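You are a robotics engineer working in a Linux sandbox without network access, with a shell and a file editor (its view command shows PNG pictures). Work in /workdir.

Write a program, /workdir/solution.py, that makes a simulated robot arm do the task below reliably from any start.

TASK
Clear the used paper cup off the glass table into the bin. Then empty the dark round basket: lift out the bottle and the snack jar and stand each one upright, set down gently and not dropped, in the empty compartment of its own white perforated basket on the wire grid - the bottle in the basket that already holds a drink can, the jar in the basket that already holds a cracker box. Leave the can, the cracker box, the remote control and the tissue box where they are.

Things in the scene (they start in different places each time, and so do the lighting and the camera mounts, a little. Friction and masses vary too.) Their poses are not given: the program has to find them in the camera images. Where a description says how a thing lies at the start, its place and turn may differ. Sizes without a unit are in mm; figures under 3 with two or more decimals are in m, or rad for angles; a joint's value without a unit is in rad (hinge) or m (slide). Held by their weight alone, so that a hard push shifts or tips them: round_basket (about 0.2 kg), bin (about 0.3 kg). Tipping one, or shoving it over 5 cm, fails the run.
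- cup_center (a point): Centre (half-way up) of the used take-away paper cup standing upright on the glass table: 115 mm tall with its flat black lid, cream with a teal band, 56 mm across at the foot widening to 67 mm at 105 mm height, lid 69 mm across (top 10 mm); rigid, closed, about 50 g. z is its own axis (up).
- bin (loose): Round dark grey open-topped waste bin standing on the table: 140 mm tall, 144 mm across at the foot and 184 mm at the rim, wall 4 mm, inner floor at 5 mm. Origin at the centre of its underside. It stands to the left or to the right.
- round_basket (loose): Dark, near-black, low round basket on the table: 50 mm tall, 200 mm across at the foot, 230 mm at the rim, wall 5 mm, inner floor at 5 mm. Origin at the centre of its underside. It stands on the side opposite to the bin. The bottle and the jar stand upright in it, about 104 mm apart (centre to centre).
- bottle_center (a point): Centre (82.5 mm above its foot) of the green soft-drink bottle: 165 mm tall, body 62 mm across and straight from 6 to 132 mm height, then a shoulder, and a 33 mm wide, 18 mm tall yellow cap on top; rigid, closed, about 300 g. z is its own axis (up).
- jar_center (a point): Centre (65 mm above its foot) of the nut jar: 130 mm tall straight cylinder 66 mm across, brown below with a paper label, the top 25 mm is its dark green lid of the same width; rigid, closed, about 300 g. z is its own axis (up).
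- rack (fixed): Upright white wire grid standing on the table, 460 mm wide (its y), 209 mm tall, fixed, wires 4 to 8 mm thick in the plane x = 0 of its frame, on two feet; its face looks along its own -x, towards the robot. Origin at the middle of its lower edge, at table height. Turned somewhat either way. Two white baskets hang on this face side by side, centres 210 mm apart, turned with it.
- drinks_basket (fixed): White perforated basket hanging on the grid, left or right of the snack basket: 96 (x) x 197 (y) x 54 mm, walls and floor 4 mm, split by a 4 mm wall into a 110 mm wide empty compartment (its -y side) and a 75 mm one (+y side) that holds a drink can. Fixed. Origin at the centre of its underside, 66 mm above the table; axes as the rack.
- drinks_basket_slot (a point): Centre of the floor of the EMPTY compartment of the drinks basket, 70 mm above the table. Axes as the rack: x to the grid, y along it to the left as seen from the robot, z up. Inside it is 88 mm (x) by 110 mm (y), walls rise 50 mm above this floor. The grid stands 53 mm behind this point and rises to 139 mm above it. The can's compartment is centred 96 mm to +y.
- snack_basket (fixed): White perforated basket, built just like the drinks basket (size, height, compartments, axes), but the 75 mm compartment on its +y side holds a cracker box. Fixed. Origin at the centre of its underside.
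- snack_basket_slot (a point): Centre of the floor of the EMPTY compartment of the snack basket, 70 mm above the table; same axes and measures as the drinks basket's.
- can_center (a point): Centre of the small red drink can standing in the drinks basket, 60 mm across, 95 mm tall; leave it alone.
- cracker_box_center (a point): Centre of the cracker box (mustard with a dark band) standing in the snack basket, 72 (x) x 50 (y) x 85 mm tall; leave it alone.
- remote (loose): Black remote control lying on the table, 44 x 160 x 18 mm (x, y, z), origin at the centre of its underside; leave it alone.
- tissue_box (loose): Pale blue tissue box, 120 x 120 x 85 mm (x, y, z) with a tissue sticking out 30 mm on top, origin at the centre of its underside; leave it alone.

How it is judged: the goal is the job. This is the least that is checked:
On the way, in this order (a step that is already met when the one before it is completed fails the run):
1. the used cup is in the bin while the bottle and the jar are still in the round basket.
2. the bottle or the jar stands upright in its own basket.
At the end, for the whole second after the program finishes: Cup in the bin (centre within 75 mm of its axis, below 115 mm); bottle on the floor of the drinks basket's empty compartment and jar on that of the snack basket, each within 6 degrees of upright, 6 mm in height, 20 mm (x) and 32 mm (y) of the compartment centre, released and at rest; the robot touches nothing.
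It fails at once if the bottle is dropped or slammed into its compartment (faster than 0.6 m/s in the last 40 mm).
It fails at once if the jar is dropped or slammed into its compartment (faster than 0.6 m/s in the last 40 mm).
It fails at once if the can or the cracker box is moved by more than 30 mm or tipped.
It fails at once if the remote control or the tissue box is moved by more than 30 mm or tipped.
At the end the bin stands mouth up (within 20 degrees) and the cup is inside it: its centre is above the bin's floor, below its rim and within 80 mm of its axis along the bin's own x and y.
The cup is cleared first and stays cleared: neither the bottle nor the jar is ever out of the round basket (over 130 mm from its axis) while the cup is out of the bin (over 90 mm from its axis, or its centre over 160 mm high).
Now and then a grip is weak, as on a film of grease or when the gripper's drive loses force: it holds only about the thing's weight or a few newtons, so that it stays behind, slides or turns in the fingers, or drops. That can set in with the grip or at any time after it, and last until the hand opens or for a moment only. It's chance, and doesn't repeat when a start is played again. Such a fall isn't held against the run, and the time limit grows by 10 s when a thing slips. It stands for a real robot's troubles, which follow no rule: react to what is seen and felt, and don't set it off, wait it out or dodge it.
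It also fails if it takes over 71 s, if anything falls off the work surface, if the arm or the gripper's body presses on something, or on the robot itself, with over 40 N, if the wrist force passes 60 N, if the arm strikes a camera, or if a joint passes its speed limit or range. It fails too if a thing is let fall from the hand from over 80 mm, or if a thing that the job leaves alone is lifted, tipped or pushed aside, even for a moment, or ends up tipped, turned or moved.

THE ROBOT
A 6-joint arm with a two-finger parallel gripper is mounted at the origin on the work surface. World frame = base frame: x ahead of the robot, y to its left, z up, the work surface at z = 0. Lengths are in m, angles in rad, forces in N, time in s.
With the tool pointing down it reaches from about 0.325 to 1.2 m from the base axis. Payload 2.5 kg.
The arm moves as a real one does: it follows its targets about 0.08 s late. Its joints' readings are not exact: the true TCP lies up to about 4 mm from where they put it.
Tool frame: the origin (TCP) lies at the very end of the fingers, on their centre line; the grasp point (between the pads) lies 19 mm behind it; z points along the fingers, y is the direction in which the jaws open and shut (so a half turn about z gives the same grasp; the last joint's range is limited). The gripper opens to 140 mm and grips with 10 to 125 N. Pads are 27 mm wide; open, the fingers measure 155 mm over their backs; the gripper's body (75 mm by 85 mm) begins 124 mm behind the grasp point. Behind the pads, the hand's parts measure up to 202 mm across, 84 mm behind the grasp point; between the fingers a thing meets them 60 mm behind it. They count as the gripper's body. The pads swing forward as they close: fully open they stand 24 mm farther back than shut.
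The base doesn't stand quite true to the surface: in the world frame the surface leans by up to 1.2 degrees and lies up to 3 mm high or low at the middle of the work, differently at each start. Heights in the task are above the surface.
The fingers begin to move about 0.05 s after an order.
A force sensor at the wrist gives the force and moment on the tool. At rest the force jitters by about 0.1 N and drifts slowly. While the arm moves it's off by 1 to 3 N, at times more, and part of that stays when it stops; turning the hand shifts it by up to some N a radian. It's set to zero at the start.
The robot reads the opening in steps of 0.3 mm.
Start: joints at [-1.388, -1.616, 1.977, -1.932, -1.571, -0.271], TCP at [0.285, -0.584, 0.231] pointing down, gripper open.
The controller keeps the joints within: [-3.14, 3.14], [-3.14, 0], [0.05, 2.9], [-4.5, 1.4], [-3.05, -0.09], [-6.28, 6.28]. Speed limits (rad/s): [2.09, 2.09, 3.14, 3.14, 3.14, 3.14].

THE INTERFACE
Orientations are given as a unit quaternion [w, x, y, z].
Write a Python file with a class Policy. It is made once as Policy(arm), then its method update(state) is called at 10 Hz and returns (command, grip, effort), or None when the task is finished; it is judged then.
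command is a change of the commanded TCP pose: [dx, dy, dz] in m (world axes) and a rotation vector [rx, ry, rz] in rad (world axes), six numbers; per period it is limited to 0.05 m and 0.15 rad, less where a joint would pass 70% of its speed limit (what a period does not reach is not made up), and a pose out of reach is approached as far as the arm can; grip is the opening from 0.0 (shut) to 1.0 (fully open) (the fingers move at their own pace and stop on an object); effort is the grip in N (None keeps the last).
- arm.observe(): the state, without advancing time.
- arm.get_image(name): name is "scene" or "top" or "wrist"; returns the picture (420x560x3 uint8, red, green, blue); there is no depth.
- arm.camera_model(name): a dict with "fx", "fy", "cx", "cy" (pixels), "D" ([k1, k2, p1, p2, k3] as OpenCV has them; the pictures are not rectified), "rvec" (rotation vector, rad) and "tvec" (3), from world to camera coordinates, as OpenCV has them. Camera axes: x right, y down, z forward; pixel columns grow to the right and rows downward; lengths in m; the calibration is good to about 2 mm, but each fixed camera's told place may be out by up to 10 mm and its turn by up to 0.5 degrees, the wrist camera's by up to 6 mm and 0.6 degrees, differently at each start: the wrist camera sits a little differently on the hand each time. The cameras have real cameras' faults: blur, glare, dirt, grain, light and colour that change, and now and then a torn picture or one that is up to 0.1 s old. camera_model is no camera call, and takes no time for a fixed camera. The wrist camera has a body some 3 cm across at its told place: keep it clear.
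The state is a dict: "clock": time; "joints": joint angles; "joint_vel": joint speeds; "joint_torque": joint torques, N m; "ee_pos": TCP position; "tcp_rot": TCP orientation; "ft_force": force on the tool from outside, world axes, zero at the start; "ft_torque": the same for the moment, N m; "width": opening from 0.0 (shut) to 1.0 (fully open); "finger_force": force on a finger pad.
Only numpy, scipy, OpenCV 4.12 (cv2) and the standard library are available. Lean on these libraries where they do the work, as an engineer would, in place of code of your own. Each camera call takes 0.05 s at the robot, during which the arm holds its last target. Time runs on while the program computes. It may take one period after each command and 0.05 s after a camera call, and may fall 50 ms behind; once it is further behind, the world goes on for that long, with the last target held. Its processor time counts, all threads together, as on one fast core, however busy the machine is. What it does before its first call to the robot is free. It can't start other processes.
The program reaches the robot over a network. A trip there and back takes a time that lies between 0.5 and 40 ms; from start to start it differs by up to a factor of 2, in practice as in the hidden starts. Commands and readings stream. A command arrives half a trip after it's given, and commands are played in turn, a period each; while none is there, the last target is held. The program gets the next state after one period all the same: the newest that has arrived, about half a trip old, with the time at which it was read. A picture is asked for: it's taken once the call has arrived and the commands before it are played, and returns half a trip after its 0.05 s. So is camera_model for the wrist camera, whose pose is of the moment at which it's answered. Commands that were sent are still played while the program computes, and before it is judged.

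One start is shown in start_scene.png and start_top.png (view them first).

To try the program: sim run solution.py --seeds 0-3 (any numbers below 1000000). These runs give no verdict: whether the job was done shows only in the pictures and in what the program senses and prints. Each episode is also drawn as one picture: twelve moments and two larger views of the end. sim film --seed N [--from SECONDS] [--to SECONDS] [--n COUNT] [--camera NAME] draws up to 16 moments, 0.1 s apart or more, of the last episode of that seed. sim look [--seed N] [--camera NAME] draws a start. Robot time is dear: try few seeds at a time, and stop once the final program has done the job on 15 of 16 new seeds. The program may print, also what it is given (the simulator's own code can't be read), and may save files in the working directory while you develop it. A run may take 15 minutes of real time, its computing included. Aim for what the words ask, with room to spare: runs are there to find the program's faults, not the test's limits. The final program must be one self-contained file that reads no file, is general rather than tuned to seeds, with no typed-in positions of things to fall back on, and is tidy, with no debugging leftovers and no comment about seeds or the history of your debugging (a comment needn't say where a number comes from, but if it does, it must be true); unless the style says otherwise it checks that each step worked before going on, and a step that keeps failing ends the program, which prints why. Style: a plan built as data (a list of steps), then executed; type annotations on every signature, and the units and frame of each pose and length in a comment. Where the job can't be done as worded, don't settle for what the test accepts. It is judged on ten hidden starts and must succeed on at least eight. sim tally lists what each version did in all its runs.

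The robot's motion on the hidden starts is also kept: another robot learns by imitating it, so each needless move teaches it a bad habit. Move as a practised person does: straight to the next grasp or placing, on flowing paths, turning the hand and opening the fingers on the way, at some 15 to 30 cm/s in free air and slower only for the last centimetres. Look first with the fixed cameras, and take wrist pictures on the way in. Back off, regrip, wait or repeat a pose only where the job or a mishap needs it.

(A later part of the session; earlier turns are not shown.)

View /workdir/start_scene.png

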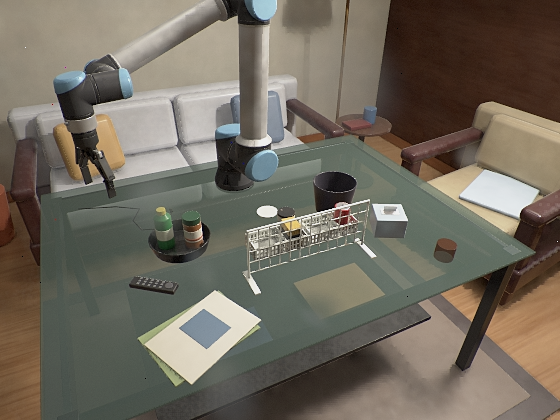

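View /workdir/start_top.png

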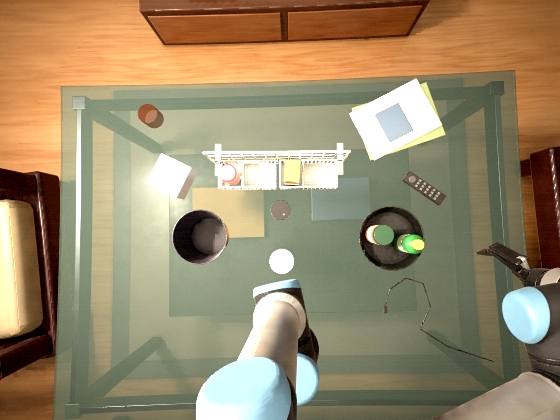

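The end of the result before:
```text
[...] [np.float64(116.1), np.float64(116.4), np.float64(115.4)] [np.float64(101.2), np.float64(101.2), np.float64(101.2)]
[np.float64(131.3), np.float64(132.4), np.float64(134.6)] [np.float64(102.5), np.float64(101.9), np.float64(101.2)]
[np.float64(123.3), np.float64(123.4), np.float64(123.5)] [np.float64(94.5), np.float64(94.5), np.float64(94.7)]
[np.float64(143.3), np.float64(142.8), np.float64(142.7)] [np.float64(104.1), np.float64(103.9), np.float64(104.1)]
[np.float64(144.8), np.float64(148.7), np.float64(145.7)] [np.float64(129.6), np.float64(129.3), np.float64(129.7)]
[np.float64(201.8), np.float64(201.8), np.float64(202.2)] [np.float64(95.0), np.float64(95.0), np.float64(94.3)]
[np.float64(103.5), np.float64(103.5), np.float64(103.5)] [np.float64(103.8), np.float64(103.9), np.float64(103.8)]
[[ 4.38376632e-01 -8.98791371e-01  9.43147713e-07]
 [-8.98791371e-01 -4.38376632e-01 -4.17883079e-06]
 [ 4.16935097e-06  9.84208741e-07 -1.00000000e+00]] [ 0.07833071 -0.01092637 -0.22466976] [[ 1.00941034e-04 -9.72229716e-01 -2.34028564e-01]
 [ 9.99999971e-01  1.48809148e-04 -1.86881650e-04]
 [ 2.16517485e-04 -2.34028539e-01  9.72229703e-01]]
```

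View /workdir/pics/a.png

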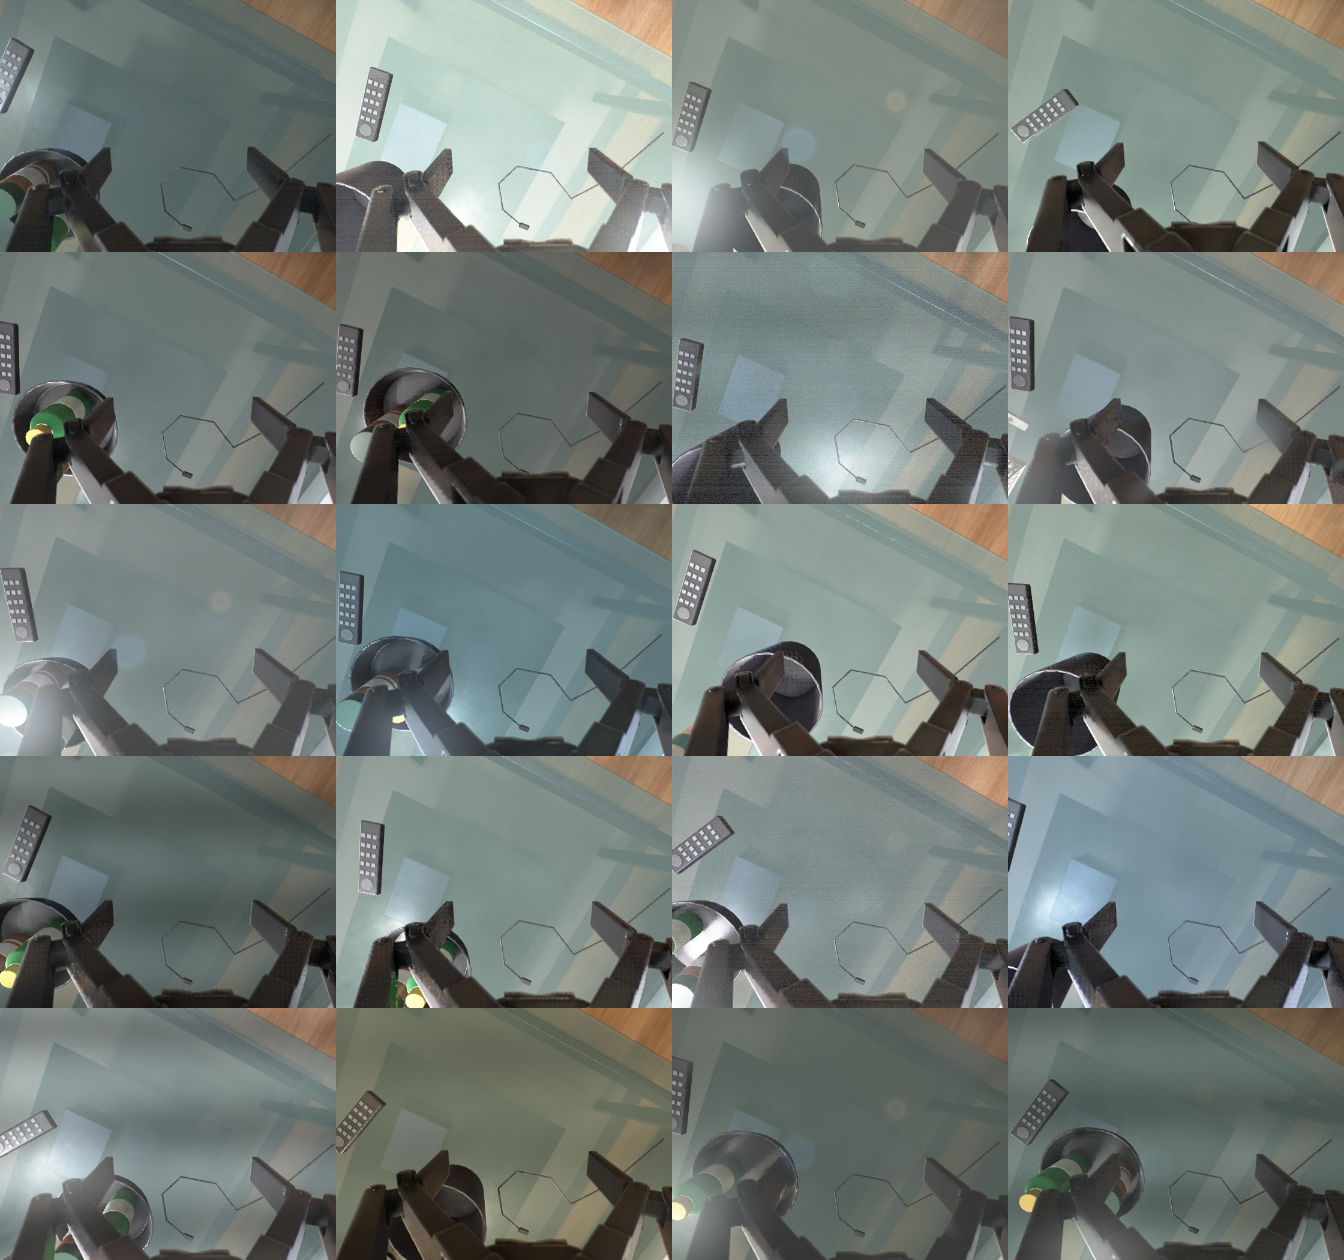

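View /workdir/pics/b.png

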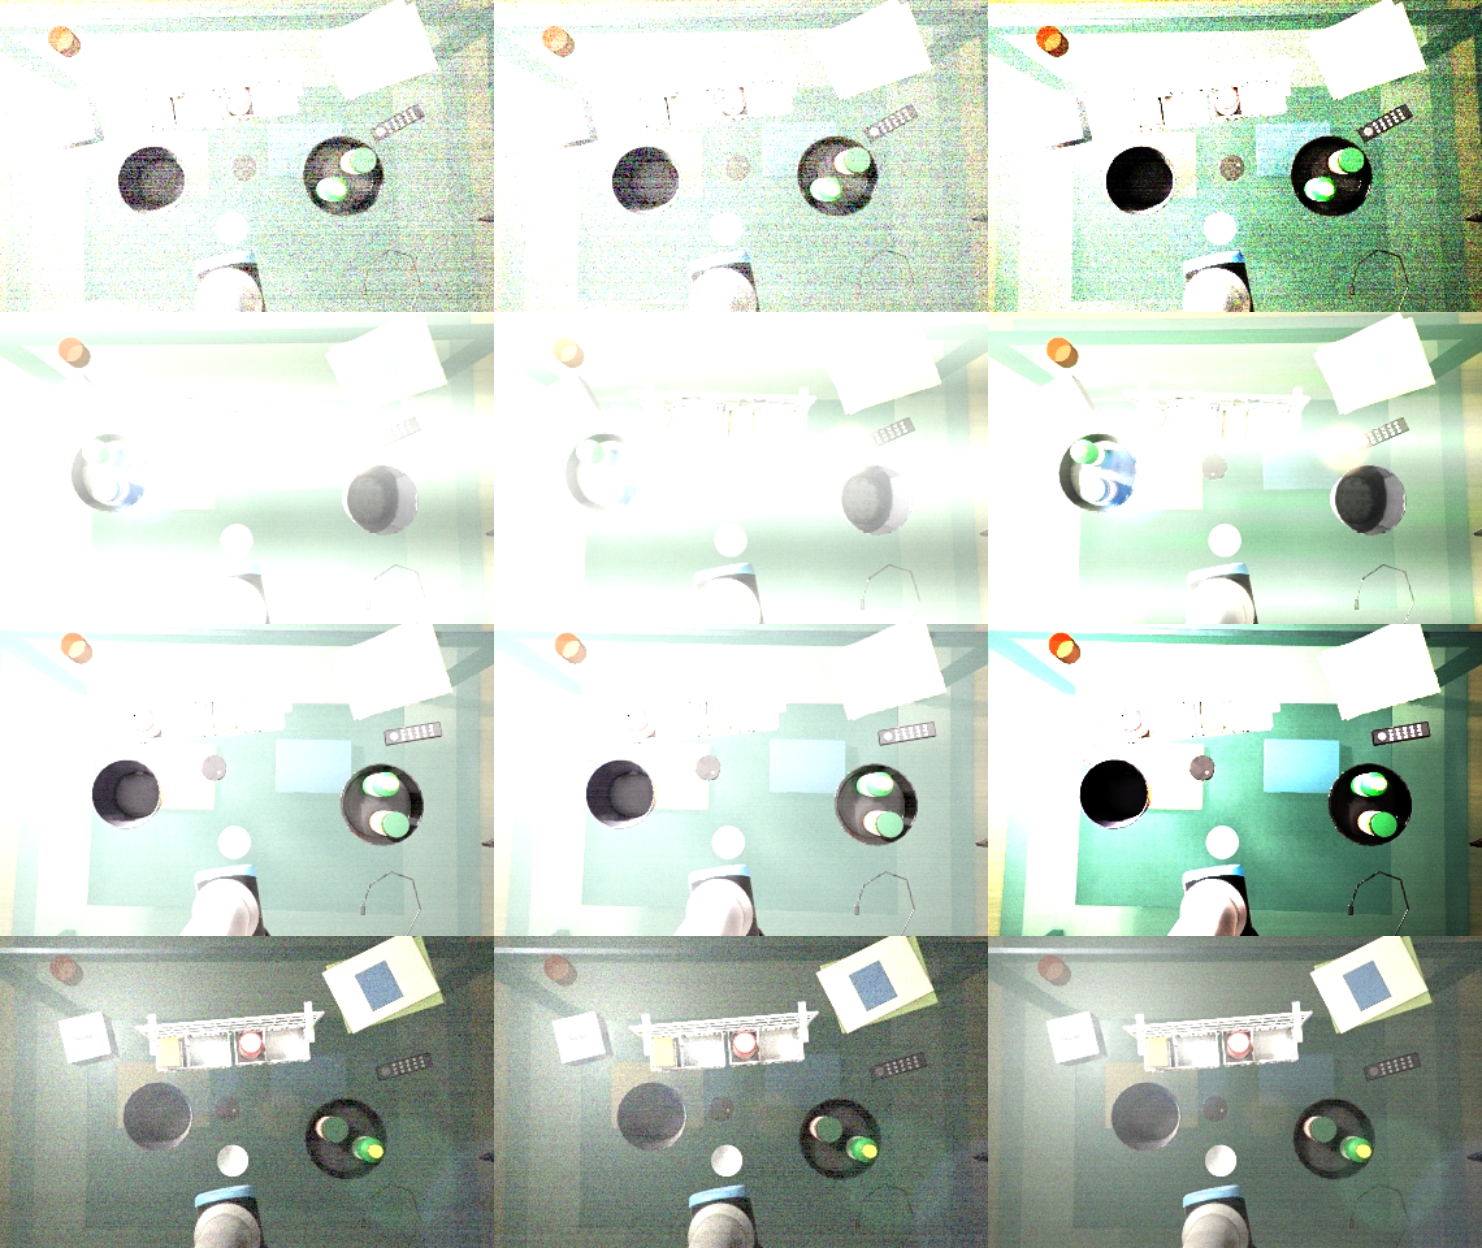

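```bash
cd /workdir; cat > dev/explore.py <<'E'
import pickle, time, numpy as np
from scipy.spatial.transform import Rotation as Ro
def pose(yaw): return Ro.from_euler('z',yaw)*Ro.from_euler('x',np.pi)
class Policy:
    def __init__(self, arm):
        self.arm=arm; self.g=self.run(); self.log=[]; self.pics=[]; self.grip=1.0
    def update(self,s):
        self.s=s; self.log.append((s,getattr(self,'p',None)))
        r=next(self.g,None)
        if r is None: pickle.dump((self.log,self.pics),open('data/ex_%d.pkl'%time.time_ns(),'wb'))
        return r
    def pic(self,n='wrist',tag=''):
        a=self.arm.observe(); im=self.arm.get_image(n); b=self.arm.observe(); m=self.arm.camera_model(n); c=self.arm.observe()
        self.pics.append(dict(n=n,im=im,m=m,a=a,b=b,c=c,tag=tag,p=self.p.copy()))
    def go(self,p,yaw,T,shots=()):
        p0,R0=self.p.copy(),self.R; rv=(pose(yaw)*R0.inv()).as_rotvec(); N=int(T*10); u0=0
        for i in range(1,N+1):
            u=(1-np.cos(np.pi*i/N))/2; d=(np.array(p)-p0)*(u-u0); r=rv*(u-u0); u0=u
            self.p=self.p+d; self.R=Ro.from_rotvec(r)*self.R
            yield np.r_[d,r],self.grip,40
            if i in shots: self.pic(tag='move')
    def wait(self,n):
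        for i in range(n): yield np.zeros(6),self.grip,40
    def run(self):
        self.p=self.s['ee_pos'].copy(); self.R=Ro.from_quat(self.s['tcp_rot'],scalar_first=True)
        self.pic('top');self.pic('scene');self.pic()
        for p,yaw,T,sh in [((.52,-.33,.25),-.3,2,()),((.55,0,.27),0,2,(10,)),((.68,0,.26),0,1,()),((.68,.15,.26),0,1.5,(7,)),((.52,.33,.25),.4,1.5,())]:
            yield from self.go(p,yaw,T,sh); yield from self.wait(3); self.pic()
        for g in (.7,.46):
            self.grip=g; yield from self.wait(8); self.pic(); self.pic('scene')
E
sim run dev/explore.py --seeds 0-1; cat > dev/m3.py <<'E'
import pickle,glob,cv2,numpy as np
np.set_printoptions(precision=4,suppress=True,linewidth=200)
for k,f in enumerate(sorted(glob.glob('data/ex_*.pkl'))):
    log,pics=pickle.load(open(f,'rb'))
    W=[p for p in pics if p['n']=='wrist']
    ims=[p['im'] for p in W[1:10]]
    cv2.imwrite(f'pics/e{k}.png',np.vstack([np.hstack(ims[i*3:i*3+3]) for i in range(3)])[...,::-1])
    for p in W:
        R=cv2.Rodrigues(p['m']['rvec'])[0]
        print(p['tag'],[p[c]['clock'] for c in 'abc'],p['p'],p['a']['ee_pos'],p['b']['ee_pos'],p['c']['ee_pos'],-R.T@p['m']['tvec'])
    if k==0:
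      for s,p in log[20:60]+log[-18:]: print(s['clock'],p,s['ee_pos'],s['ft_force'],round(s['width'],3))
E
python3 dev/m3.py
```

View /workdir/pics/e0.png

View /workdir/pics/e1.png

```text
seed 0: ran (13.27 s)
  peaks (forces smoothed over 0.04 s; joint_speed as a share of its limit): {'wrist_N': 3.59, 'joint_speed': 0.21}
seed 1: ran (13.26 s)
  peaks (forces smoothed over 0.04 s; joint_speed as a share of its limit): {'wrist_N': 3.59, 'joint_speed': 0.21}
seed 0 drawn, picture: /workdir/pics/film_22_0.png
seed 1 drawn, picture: /workdir/pics/film_22_1.png
2 run
 [0.1083, 0.1667, 0.1667] [ 0.2849 -0.5842  0.2312] [ 0.2849 -0.5842  0.2312] [ 0.2849 -0.5842  0.2312] [ 0.2849 -0.5842  0.2312] [ 0.3291 -0.6498  0.4559]
 [2.4667, 2.5333, 2.5333] [ 0.52 -0.33  0.25] [ 0.52 -0.33  0.25] [ 0.52 -0.33  0.25] [ 0.52 -0.33  0.25] [ 0.5981 -0.3427  0.4747]
move [3.5333, 3.6, 3.6] [ 0.535 -0.165  0.26 ] [ 0.5332 -0.1872  0.2587] [ 0.5345 -0.1716  0.2597] [ 0.5345 -0.1716  0.2597] [ 0.6136 -0.173   0.4843]
 [4.9, 4.9667, 4.9667] [0.55 0.   0.27] [0.55 0.   0.27] [ 0.55 -0.    0.27] [ 0.55 -0.    0.27] [0.6283 0.0109 0.4947]
 [6.2667, 6.3333, 6.3333] [0.68 0.   0.26] [ 0.68 -0.    0.26] [ 0.68 -0.    0.26] [ 0.68 -0.    0.26] [0.7583 0.0109 0.4847]
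move [7.0333, 7.1, 7.1] [0.68   0.0672 0.26  ] [0.6801 0.054  0.26  ] [0.68   0.0632 0.26  ] [0.68   0.0632 0.26  ] [0.7584 0.0741 0.4847]
 [8.2, 8.2667, 8.2667] [0.68 0.15 0.26] [0.68 0.15 0.26] [0.68 0.15 0.26] [0.68 0.15 0.26] [0.7583 0.1609 0.4847]
 [10.0667, 10.1333, 10.1333] [0.52 0.33 0.25] [0.52 0.33 0.25] [0.52 0.33 0.25] [0.52 0.33 0.25] [0.5879 0.3706 0.4747]
 [10.9333, 11.0, 11.0] [0.52 0.33 0.25] [0.52 0.33 0.25] [0.52 0.33 0.25] [0.52 0.33 0.25] [0.5879 0.3706 0.4747]
 [11.8583, 11.9167, 11.925] [0.52 0.33 0.25] [0.52 0.33 0.25] [0.52 0.33 0.25] [0.52 0.33 0.25] [0.5879 0.3706 0.4747]
2.1667 [ 0.52 -0.33  0.25] [ 0.5185 -0.3316  0.2499] [-3.8346 -0.3382 -0.4609] 1.0
2.2667 [ 0.52 -0.33  0.25] [ 0.5199 -0.3301  0.25  ] [-3.9516 -0.4545  0.188 ] 1.0
2.3667 [ 0.52 -0.33  0.25] [ 0.52 -0.33  0.25] [-4.1959 -0.6968 -0.2227] 1.0
2.4667 [ 0.52 -0.33  0.25] [ 0.52 -0.33  0.25] [-4.0405 -0.7161 -0.1443] 1.0
2.6333 [ 0.5202 -0.328   0.2501] [ 0.52   -0.3295  0.25  ] [-4.0418 -1.1319 -0.1898] 1.0
2.7333 [ 0.5207 -0.3219  0.2505] [ 0.5203 -0.3267  0.2502] [-3.3905 -0.8671 -1.1952] 1.0
2.8333 [ 0.5216 -0.312   0.2511] [ 0.5209 -0.3202  0.2506] [-3.6409 -0.6526 -0.0877] 1.0
2.9333 [ 0.5229 -0.2985  0.2519] [ 0.5219 -0.3098  0.2512] [-3.7038 -0.7343  0.068 ] 1.0
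3.0333 [ 0.5244 -0.2817  0.2529] [ 0.5232 -0.2958  0.252 ] [-3.3191 -2.4297  2.0363] 1.0
3.1333 [ 0.5262 -0.262   0.2541] [ 0.5248 -0.2787  0.2531] [-4.2674 -1.3146 -0.0669] 1.0
3.2333 [ 0.5282 -0.2399  0.2555] [ 0.5266 -0.2587  0.2544] [-3.1728 -2.3229 -0.6998] 1.0
3.3333 [ 0.5304 -0.216   0.2569] [ 0.5287 -0.2364  0.2557] [-3.4329 -2.5563 -1.1375] 1.0
3.4333 [ 0.5327 -0.1908  0.2584] [ 0.5309 -0.2124  0.2572] [-4.45   -1.14    1.8319] 1.0
3.5333 [ 0.535 -0.165  0.26 ] [ 0.5332 -0.1872  0.2587] [-2.8061 -1.4311 -2.3812] 1.0
3.7 [ 0.5373 -0.1392  0.2616] [ 0.5357 -0.1589  0.2604] [-4.5994 -4.847   0.3596] 1.0
3.8 [ 0.5396 -0.114   0.2631] [ 0.5379 -0.1357  0.2618] [-3.5342 -2.4096  1.0394] 1.0
3.9 [ 0.5418 -0.0901  0.2645] [ 0.5401 -0.1109  0.2633] [-4.0664 -2.2321 -1.8084] 1.0
4.0 [ 0.5438 -0.068   0.2659] [ 0.5422 -0.0872  0.2647] [-5.9945 -0.4871 -0.3985] 1.0
4.1 [ 0.5456 -0.0483  0.2671] [ 0.5442 -0.0655  0.2661] [-3.9877 -2.303   0.01  ] 1.0
4.2 [ 0.5471 -0.0315  0.2681] [ 0.5459 -0.0463  0.2673] [-3.4806 -2.7248  1.1081] 1.0
4.3 [ 0.5484 -0.018   0.2689] [ 0.5474 -0.03    0.2682] [-4.3058 -1.9246  0.6684] 1.0
4.4 [ 0.5493 -0.0081  0.2695] [ 0.5485 -0.017   0.269 ] [-5.7869 -0.8226  0.0338] 1.0
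4.5 [ 0.5498 -0.002   0.2699] [ 0.5493 -0.0076  0.2696] [-4.7181 -1.3153 -0.6319] 1.0
4.6 [0.55 0.   0.27] [ 0.5498 -0.0022  0.2699] [-4.453  -1.0157 -0.049 ] 1.0
4.7 [0.55 0.   0.27] [ 0.55   -0.0002  0.27  ] [-5.0365 -1.7995  0.0068] 1.0
4.8 [0.55 0.   0.27] [0.55 0.   0.27] [-4.8541 -1.8073 -0.1789] 1.0
4.9 [0.55 0.   0.27] [0.55 0.   0.27] [-4.8437 -1.8259 -0.1386] 1.0
5.0667 [0.5532 0.     0.2698] [0.5508 0.     0.27  ] [-5.0762 -2.2771 -0.6835] 1.0
5.1667 [0.5624 0.     0.269 ] [0.5551 0.     0.2697] [-6.4675 -3.3702 -1.1099] 1.0
5.2667 [0.5768 0.     0.2679] [ 0.565 -0.     0.269] [-4.8076 -3.3823 -0.0225] 1.0
5.3667 [0.5949 0.     0.2665] [ 0.5797 -0.      0.2679] [-6.0255 -1.8835  0.2107] 1.0
5.4667 [0.615 0.    0.265] [ 0.5979 -0.      0.2665] [-6.2154 -2.251   0.0578] 1.0
5.5667 [0.6351 0.     0.2635] [ 0.6178 -0.0001  0.265 ] [-5.8779 -2.947   1.2141] 1.0
5.6667 [0.6532 0.     0.2621] [ 0.6374 -0.0001  0.2634] [-3.4275 -1.5756  1.0871] 1.0
5.7667 [0.6676 0.     0.261 ] [ 0.6548 -0.0001  0.262 ] [-3.3889 -2.9303  0.3318] 1.0
5.8667 [0.6768 0.     0.2602] [ 0.6683 -0.0001  0.2609] [-3.9087 -3.1269  0.0296] 1.0
5.9667 [0.68 0.   0.26] [ 0.6766 -0.0001  0.2602] [-3.0673 -1.9137  1.0336] 1.0
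6.0667 [0.68 0.   0.26] [ 0.6797 -0.      0.2599] [-4.5167 -1.4005  0.0608] 1.0
6.1667 [0.68 0.   0.26] [ 0.68   -0.      0.2599] [-5.1122 -1.6162 -0.07  ] 1.0
6.2667 [0.68 0.   0.26] [ 0.68 -0.    0.26] [-4.9812 -1.8186 -0.2729] 1.0
9.9667 [0.52 0.33 0.25] [0.52 0.33 0.25] [-5.7541 -3.7388 -0.0112] 1.0
10.0667 [0.52 0.33 0.25] [0.52 0.33 0.25] [-5.6269 -3.7494  0.2254] 1.0
10.2333 [0.52 0.33 0.25] [0.52 0.33 0.25] [-5.5773 -3.678  -0.1949] 0.944
10.3333 [0.52 0.33 0.25] [0.52 0.33 0.25] [-5.5309 -3.6646 -0.1947] 0.767
10.4333 [0.52 0.33 0.25] [0.52 0.33 0.25] [-5.5588 -3.7625  0.1199] 0.7
10.5333 [0.52 0.33 0.25] [0.52 0.33 0.25] [-5.558  -3.6305  0.1224] 0.7
10.6333 [0.52 0.33 0.25] [0.52 0.33 0.25] [-5.5997 -3.6984  0.2743] 0.7
10.7333 [0.52 0.33 0.25] [0.52 0.33 0.25] [-5.6377 -3.7049 -0.0197] 0.7
10.8333 [0.52 0.33 0.25] [0.52 0.33 0.25] [-5.6309 -3.6977  0.2082] 0.7
10.9333 [0.52 0.33 0.25] [0.52 0.33 0.25] [-5.5516 -3.7248  0.1178] 0.7
11.1583 [0.52 0.33 0.25] [0.52 0.33 0.25] [-5.7085 -3.6483 -0.0119] 0.644
11.2583 [0.52 0.33 0.25] [0.52 0.33 0.25] [-5.6738 -3.7908  0.0876] 0.471
11.3583 [0.52 0.33 0.25] [0.52 0.33 0.25] [-5.7207 -3.6486  0.1403] 0.46
11.4583 [0.52 0.33 0.25] [0.52 0.33 0.25] [-5.5157 -3.6874  0.2217] 0.46
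11.5583 [0.52 0.33 0.25] [0.52 0.33 0.25] [-5.6895 -3.7275  0.2531] 0.46
11.6583 [0.52 0.33 0.25] [0.52 0.33 0.25] [-5.6538 -3.7062  0.2192] 0.46
11.7583 [0.52 0.33 0.25] [0.52 0.33 0.25] [-5.6728 -3.6104  0.1516] 0.46
11.8583 [0.52 0.33 0.25] [0.52 0.33 0.25] [-5.6182 -3.5224  0.2917] 0.46
 [0.1083, 0.1667, 0.1667] [ 0.285  -0.5842  0.2312] [ 0.2849 -0.5842  0.2312] [ 0.285  -0.5842  0.2312] [ 0.285  -0.5842  0.2312] [ 0.3291 -0.6498  0.4559]
 [2.4667, 2.525, 2.525] [ 0.52 -0.33  0.25] [ 0.52 -0.33  0.25] [ 0.52 -0.33  0.25] [ 0.52 -0.33  0.25] [ 0.5981 -0.3427  0.4747]
move [3.525, 3.5833, 3.5917] [ 0.535 -0.165  0.26 ] [ 0.5332 -0.1872  0.2587] [ 0.5344 -0.1731  0.2595] [ 0.5345 -0.1716  0.2597] [ 0.6135 -0.1746  0.4842]
 [4.8917, 4.95, 4.9583] [0.55 0.   0.27] [0.55 0.   0.27] [0.55 0.   0.27] [0.55 0.   0.27] [0.6283 0.0109 0.4947]
 [6.2583, 6.3167, 6.325] [0.68 0.   0.26] [0.68 0.   0.26] [0.68 0.   0.26] [0.68 0.   0.26] [0.7583 0.0109 0.4847]
move [7.025, 7.0917, 7.0917] [0.68   0.0672 0.26  ] [0.6801 0.054  0.26  ] [0.68   0.0632 0.26  ] [0.68   0.0632 0.26  ] [0.7583 0.0741 0.4847]
 [8.1917, 8.2583, 8.2583] [0.68 0.15 0.26] [0.68 0.15 0.26] [0.68 0.15 0.26] [0.68 0.15 0.26] [0.7583 0.1609 0.4847]
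 [10.0583, 10.1167, 10.1167] [0.52 0.33 0.25] [0.52 0.33 0.25] [0.52 0.33 0.25] [0.52 0.33 0.25] [0.5879 0.3706 0.4747]
 [10.9167, 10.975, 10.9833] [0.52 0.33 0.25] [0.52 0.33 0.25] [0.52 0.33 0.25] [0.52 0.33 0.25] [0.5879 0.3706 0.4747]
 [11.8333, 11.9, 11.9] [0.52 0.33 0.25] [0.52 0.33 0.25] [0.52 0.33 0.25] [0.52 0.33 0.25] [0.5879 0.3706 0.4747]
```

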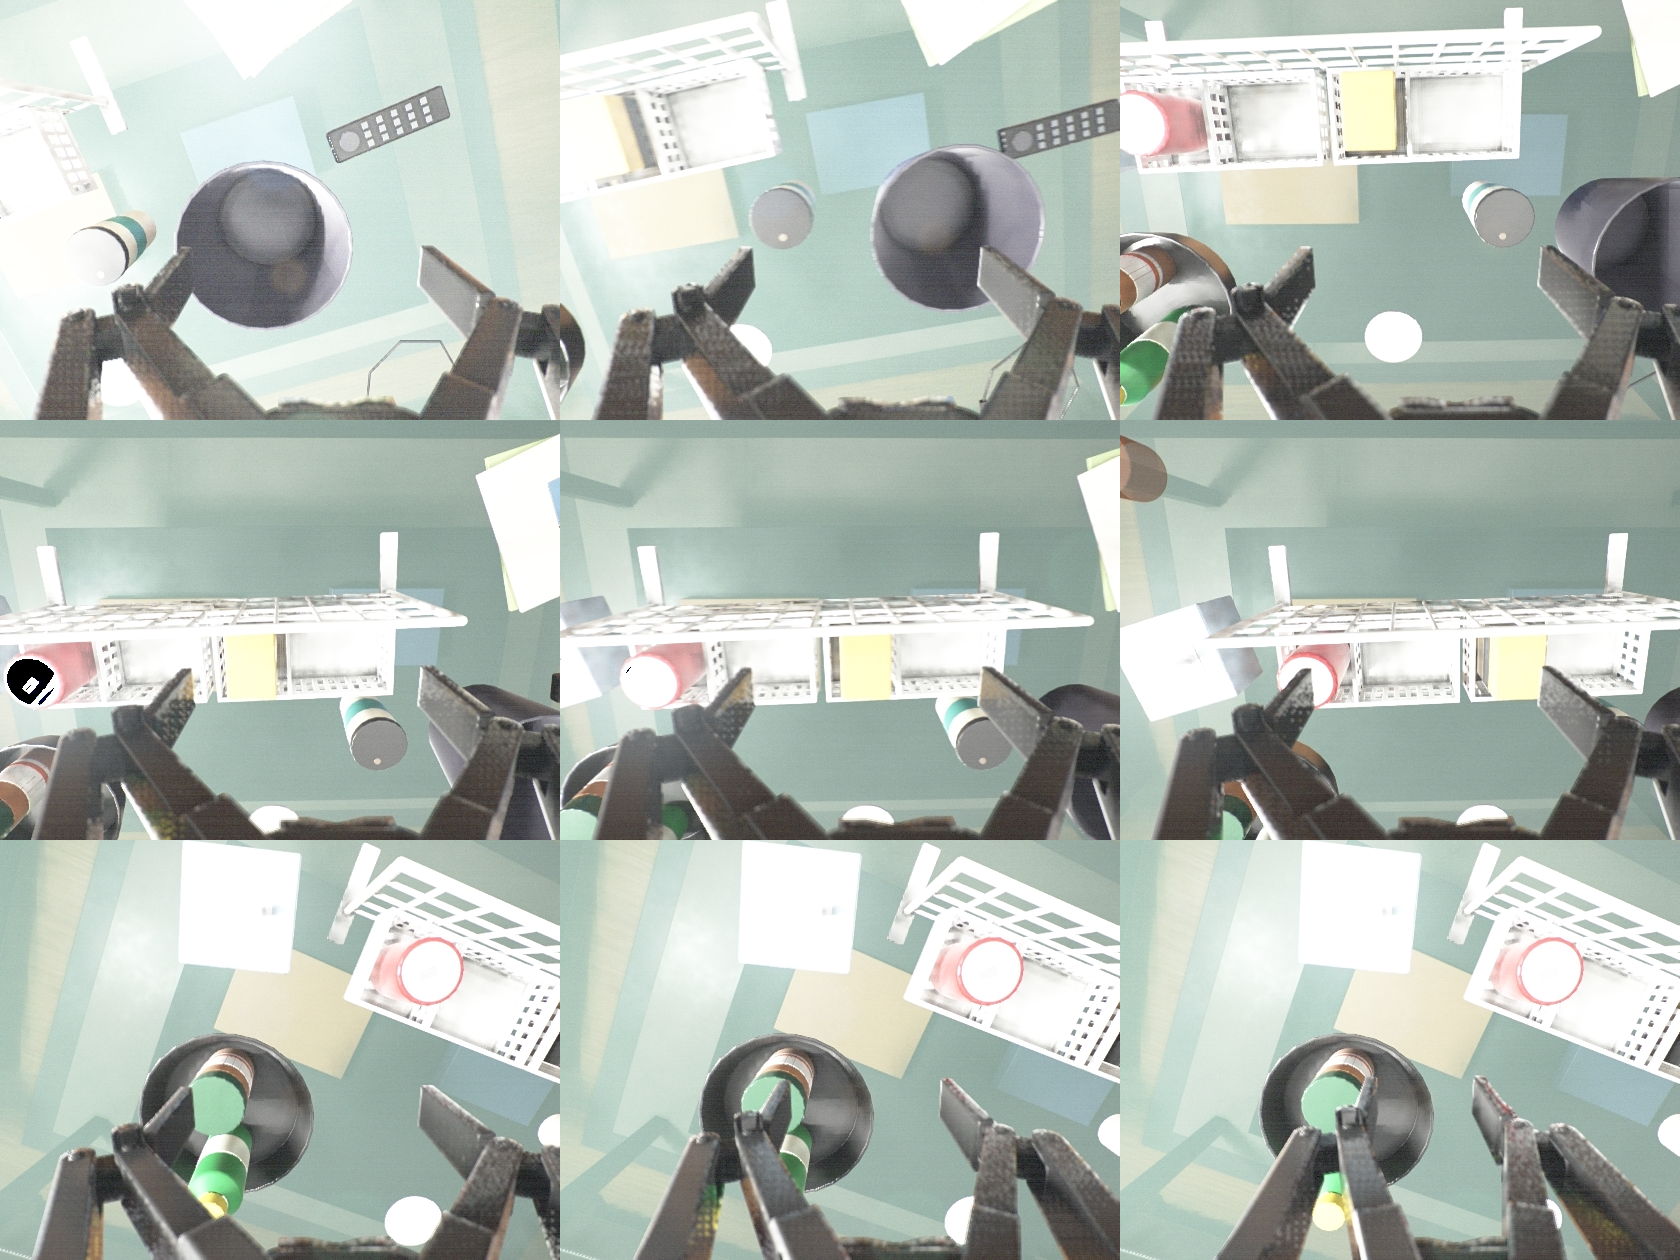

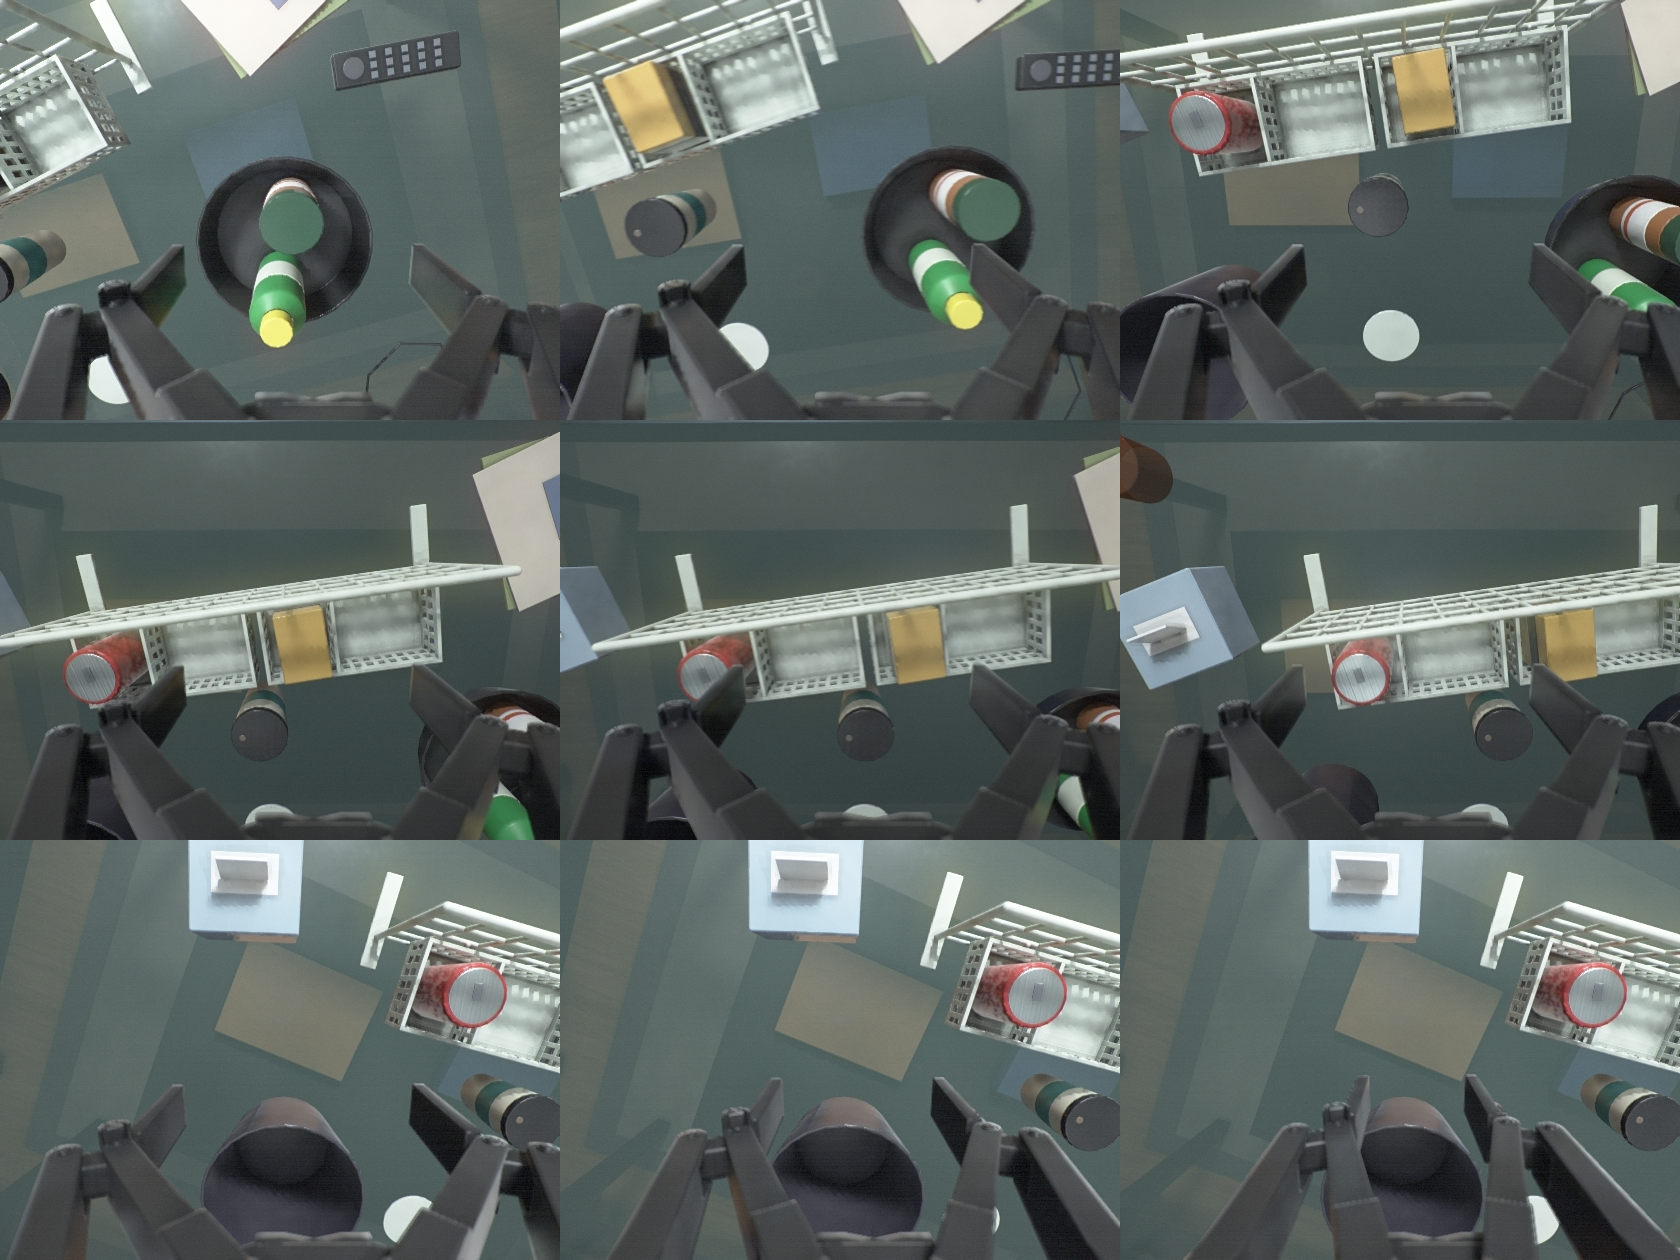

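```bash
cd /workdir; i=0; for f in data/ex_*.pkl; do mv $f data/ex$i.pkl; i=$((i+1)); done; cat > dev/m4.py <<'E'
import pickle,glob,cv2,numpy as np
log,pics=pickle.load(open('data/ex1.pkl','rb'))
W=[p['im'] for p in pics if p['n']=='wrist']
D=[pickle.load(open(f,'rb')) for f in sorted(glob.glob('data/s??.pkl'))]
z=lambda a,k:cv2.resize(a,None,fx=k,fy=k,interpolation=cv2.INTER_CUBIC)
a=z(np.mean(D[7]['scene'],0).astype(np.uint8)[160:300,195:395],4)
b=z(np.mean(D[3]['scene'],0).astype(np.uint8)[160:300,225:425],4)
c=z(np.mean(D[4]['scene'],0).astype(np.uint8)[170:310,120:320],4)
d=z(W[2][130:340,0:300],8/3)
e=z(W[0][230:370,100:300],4);f=z(W[0][230:370,340:540],4)
cv2.imwrite('pics/a.png',np.vstack([np.hstack([a,b]),np.hstack([c,d]),np.hstack([e,f])])[...,::-1])
E
python3 dev/m4.py
```

View /workdir/pics/a.png

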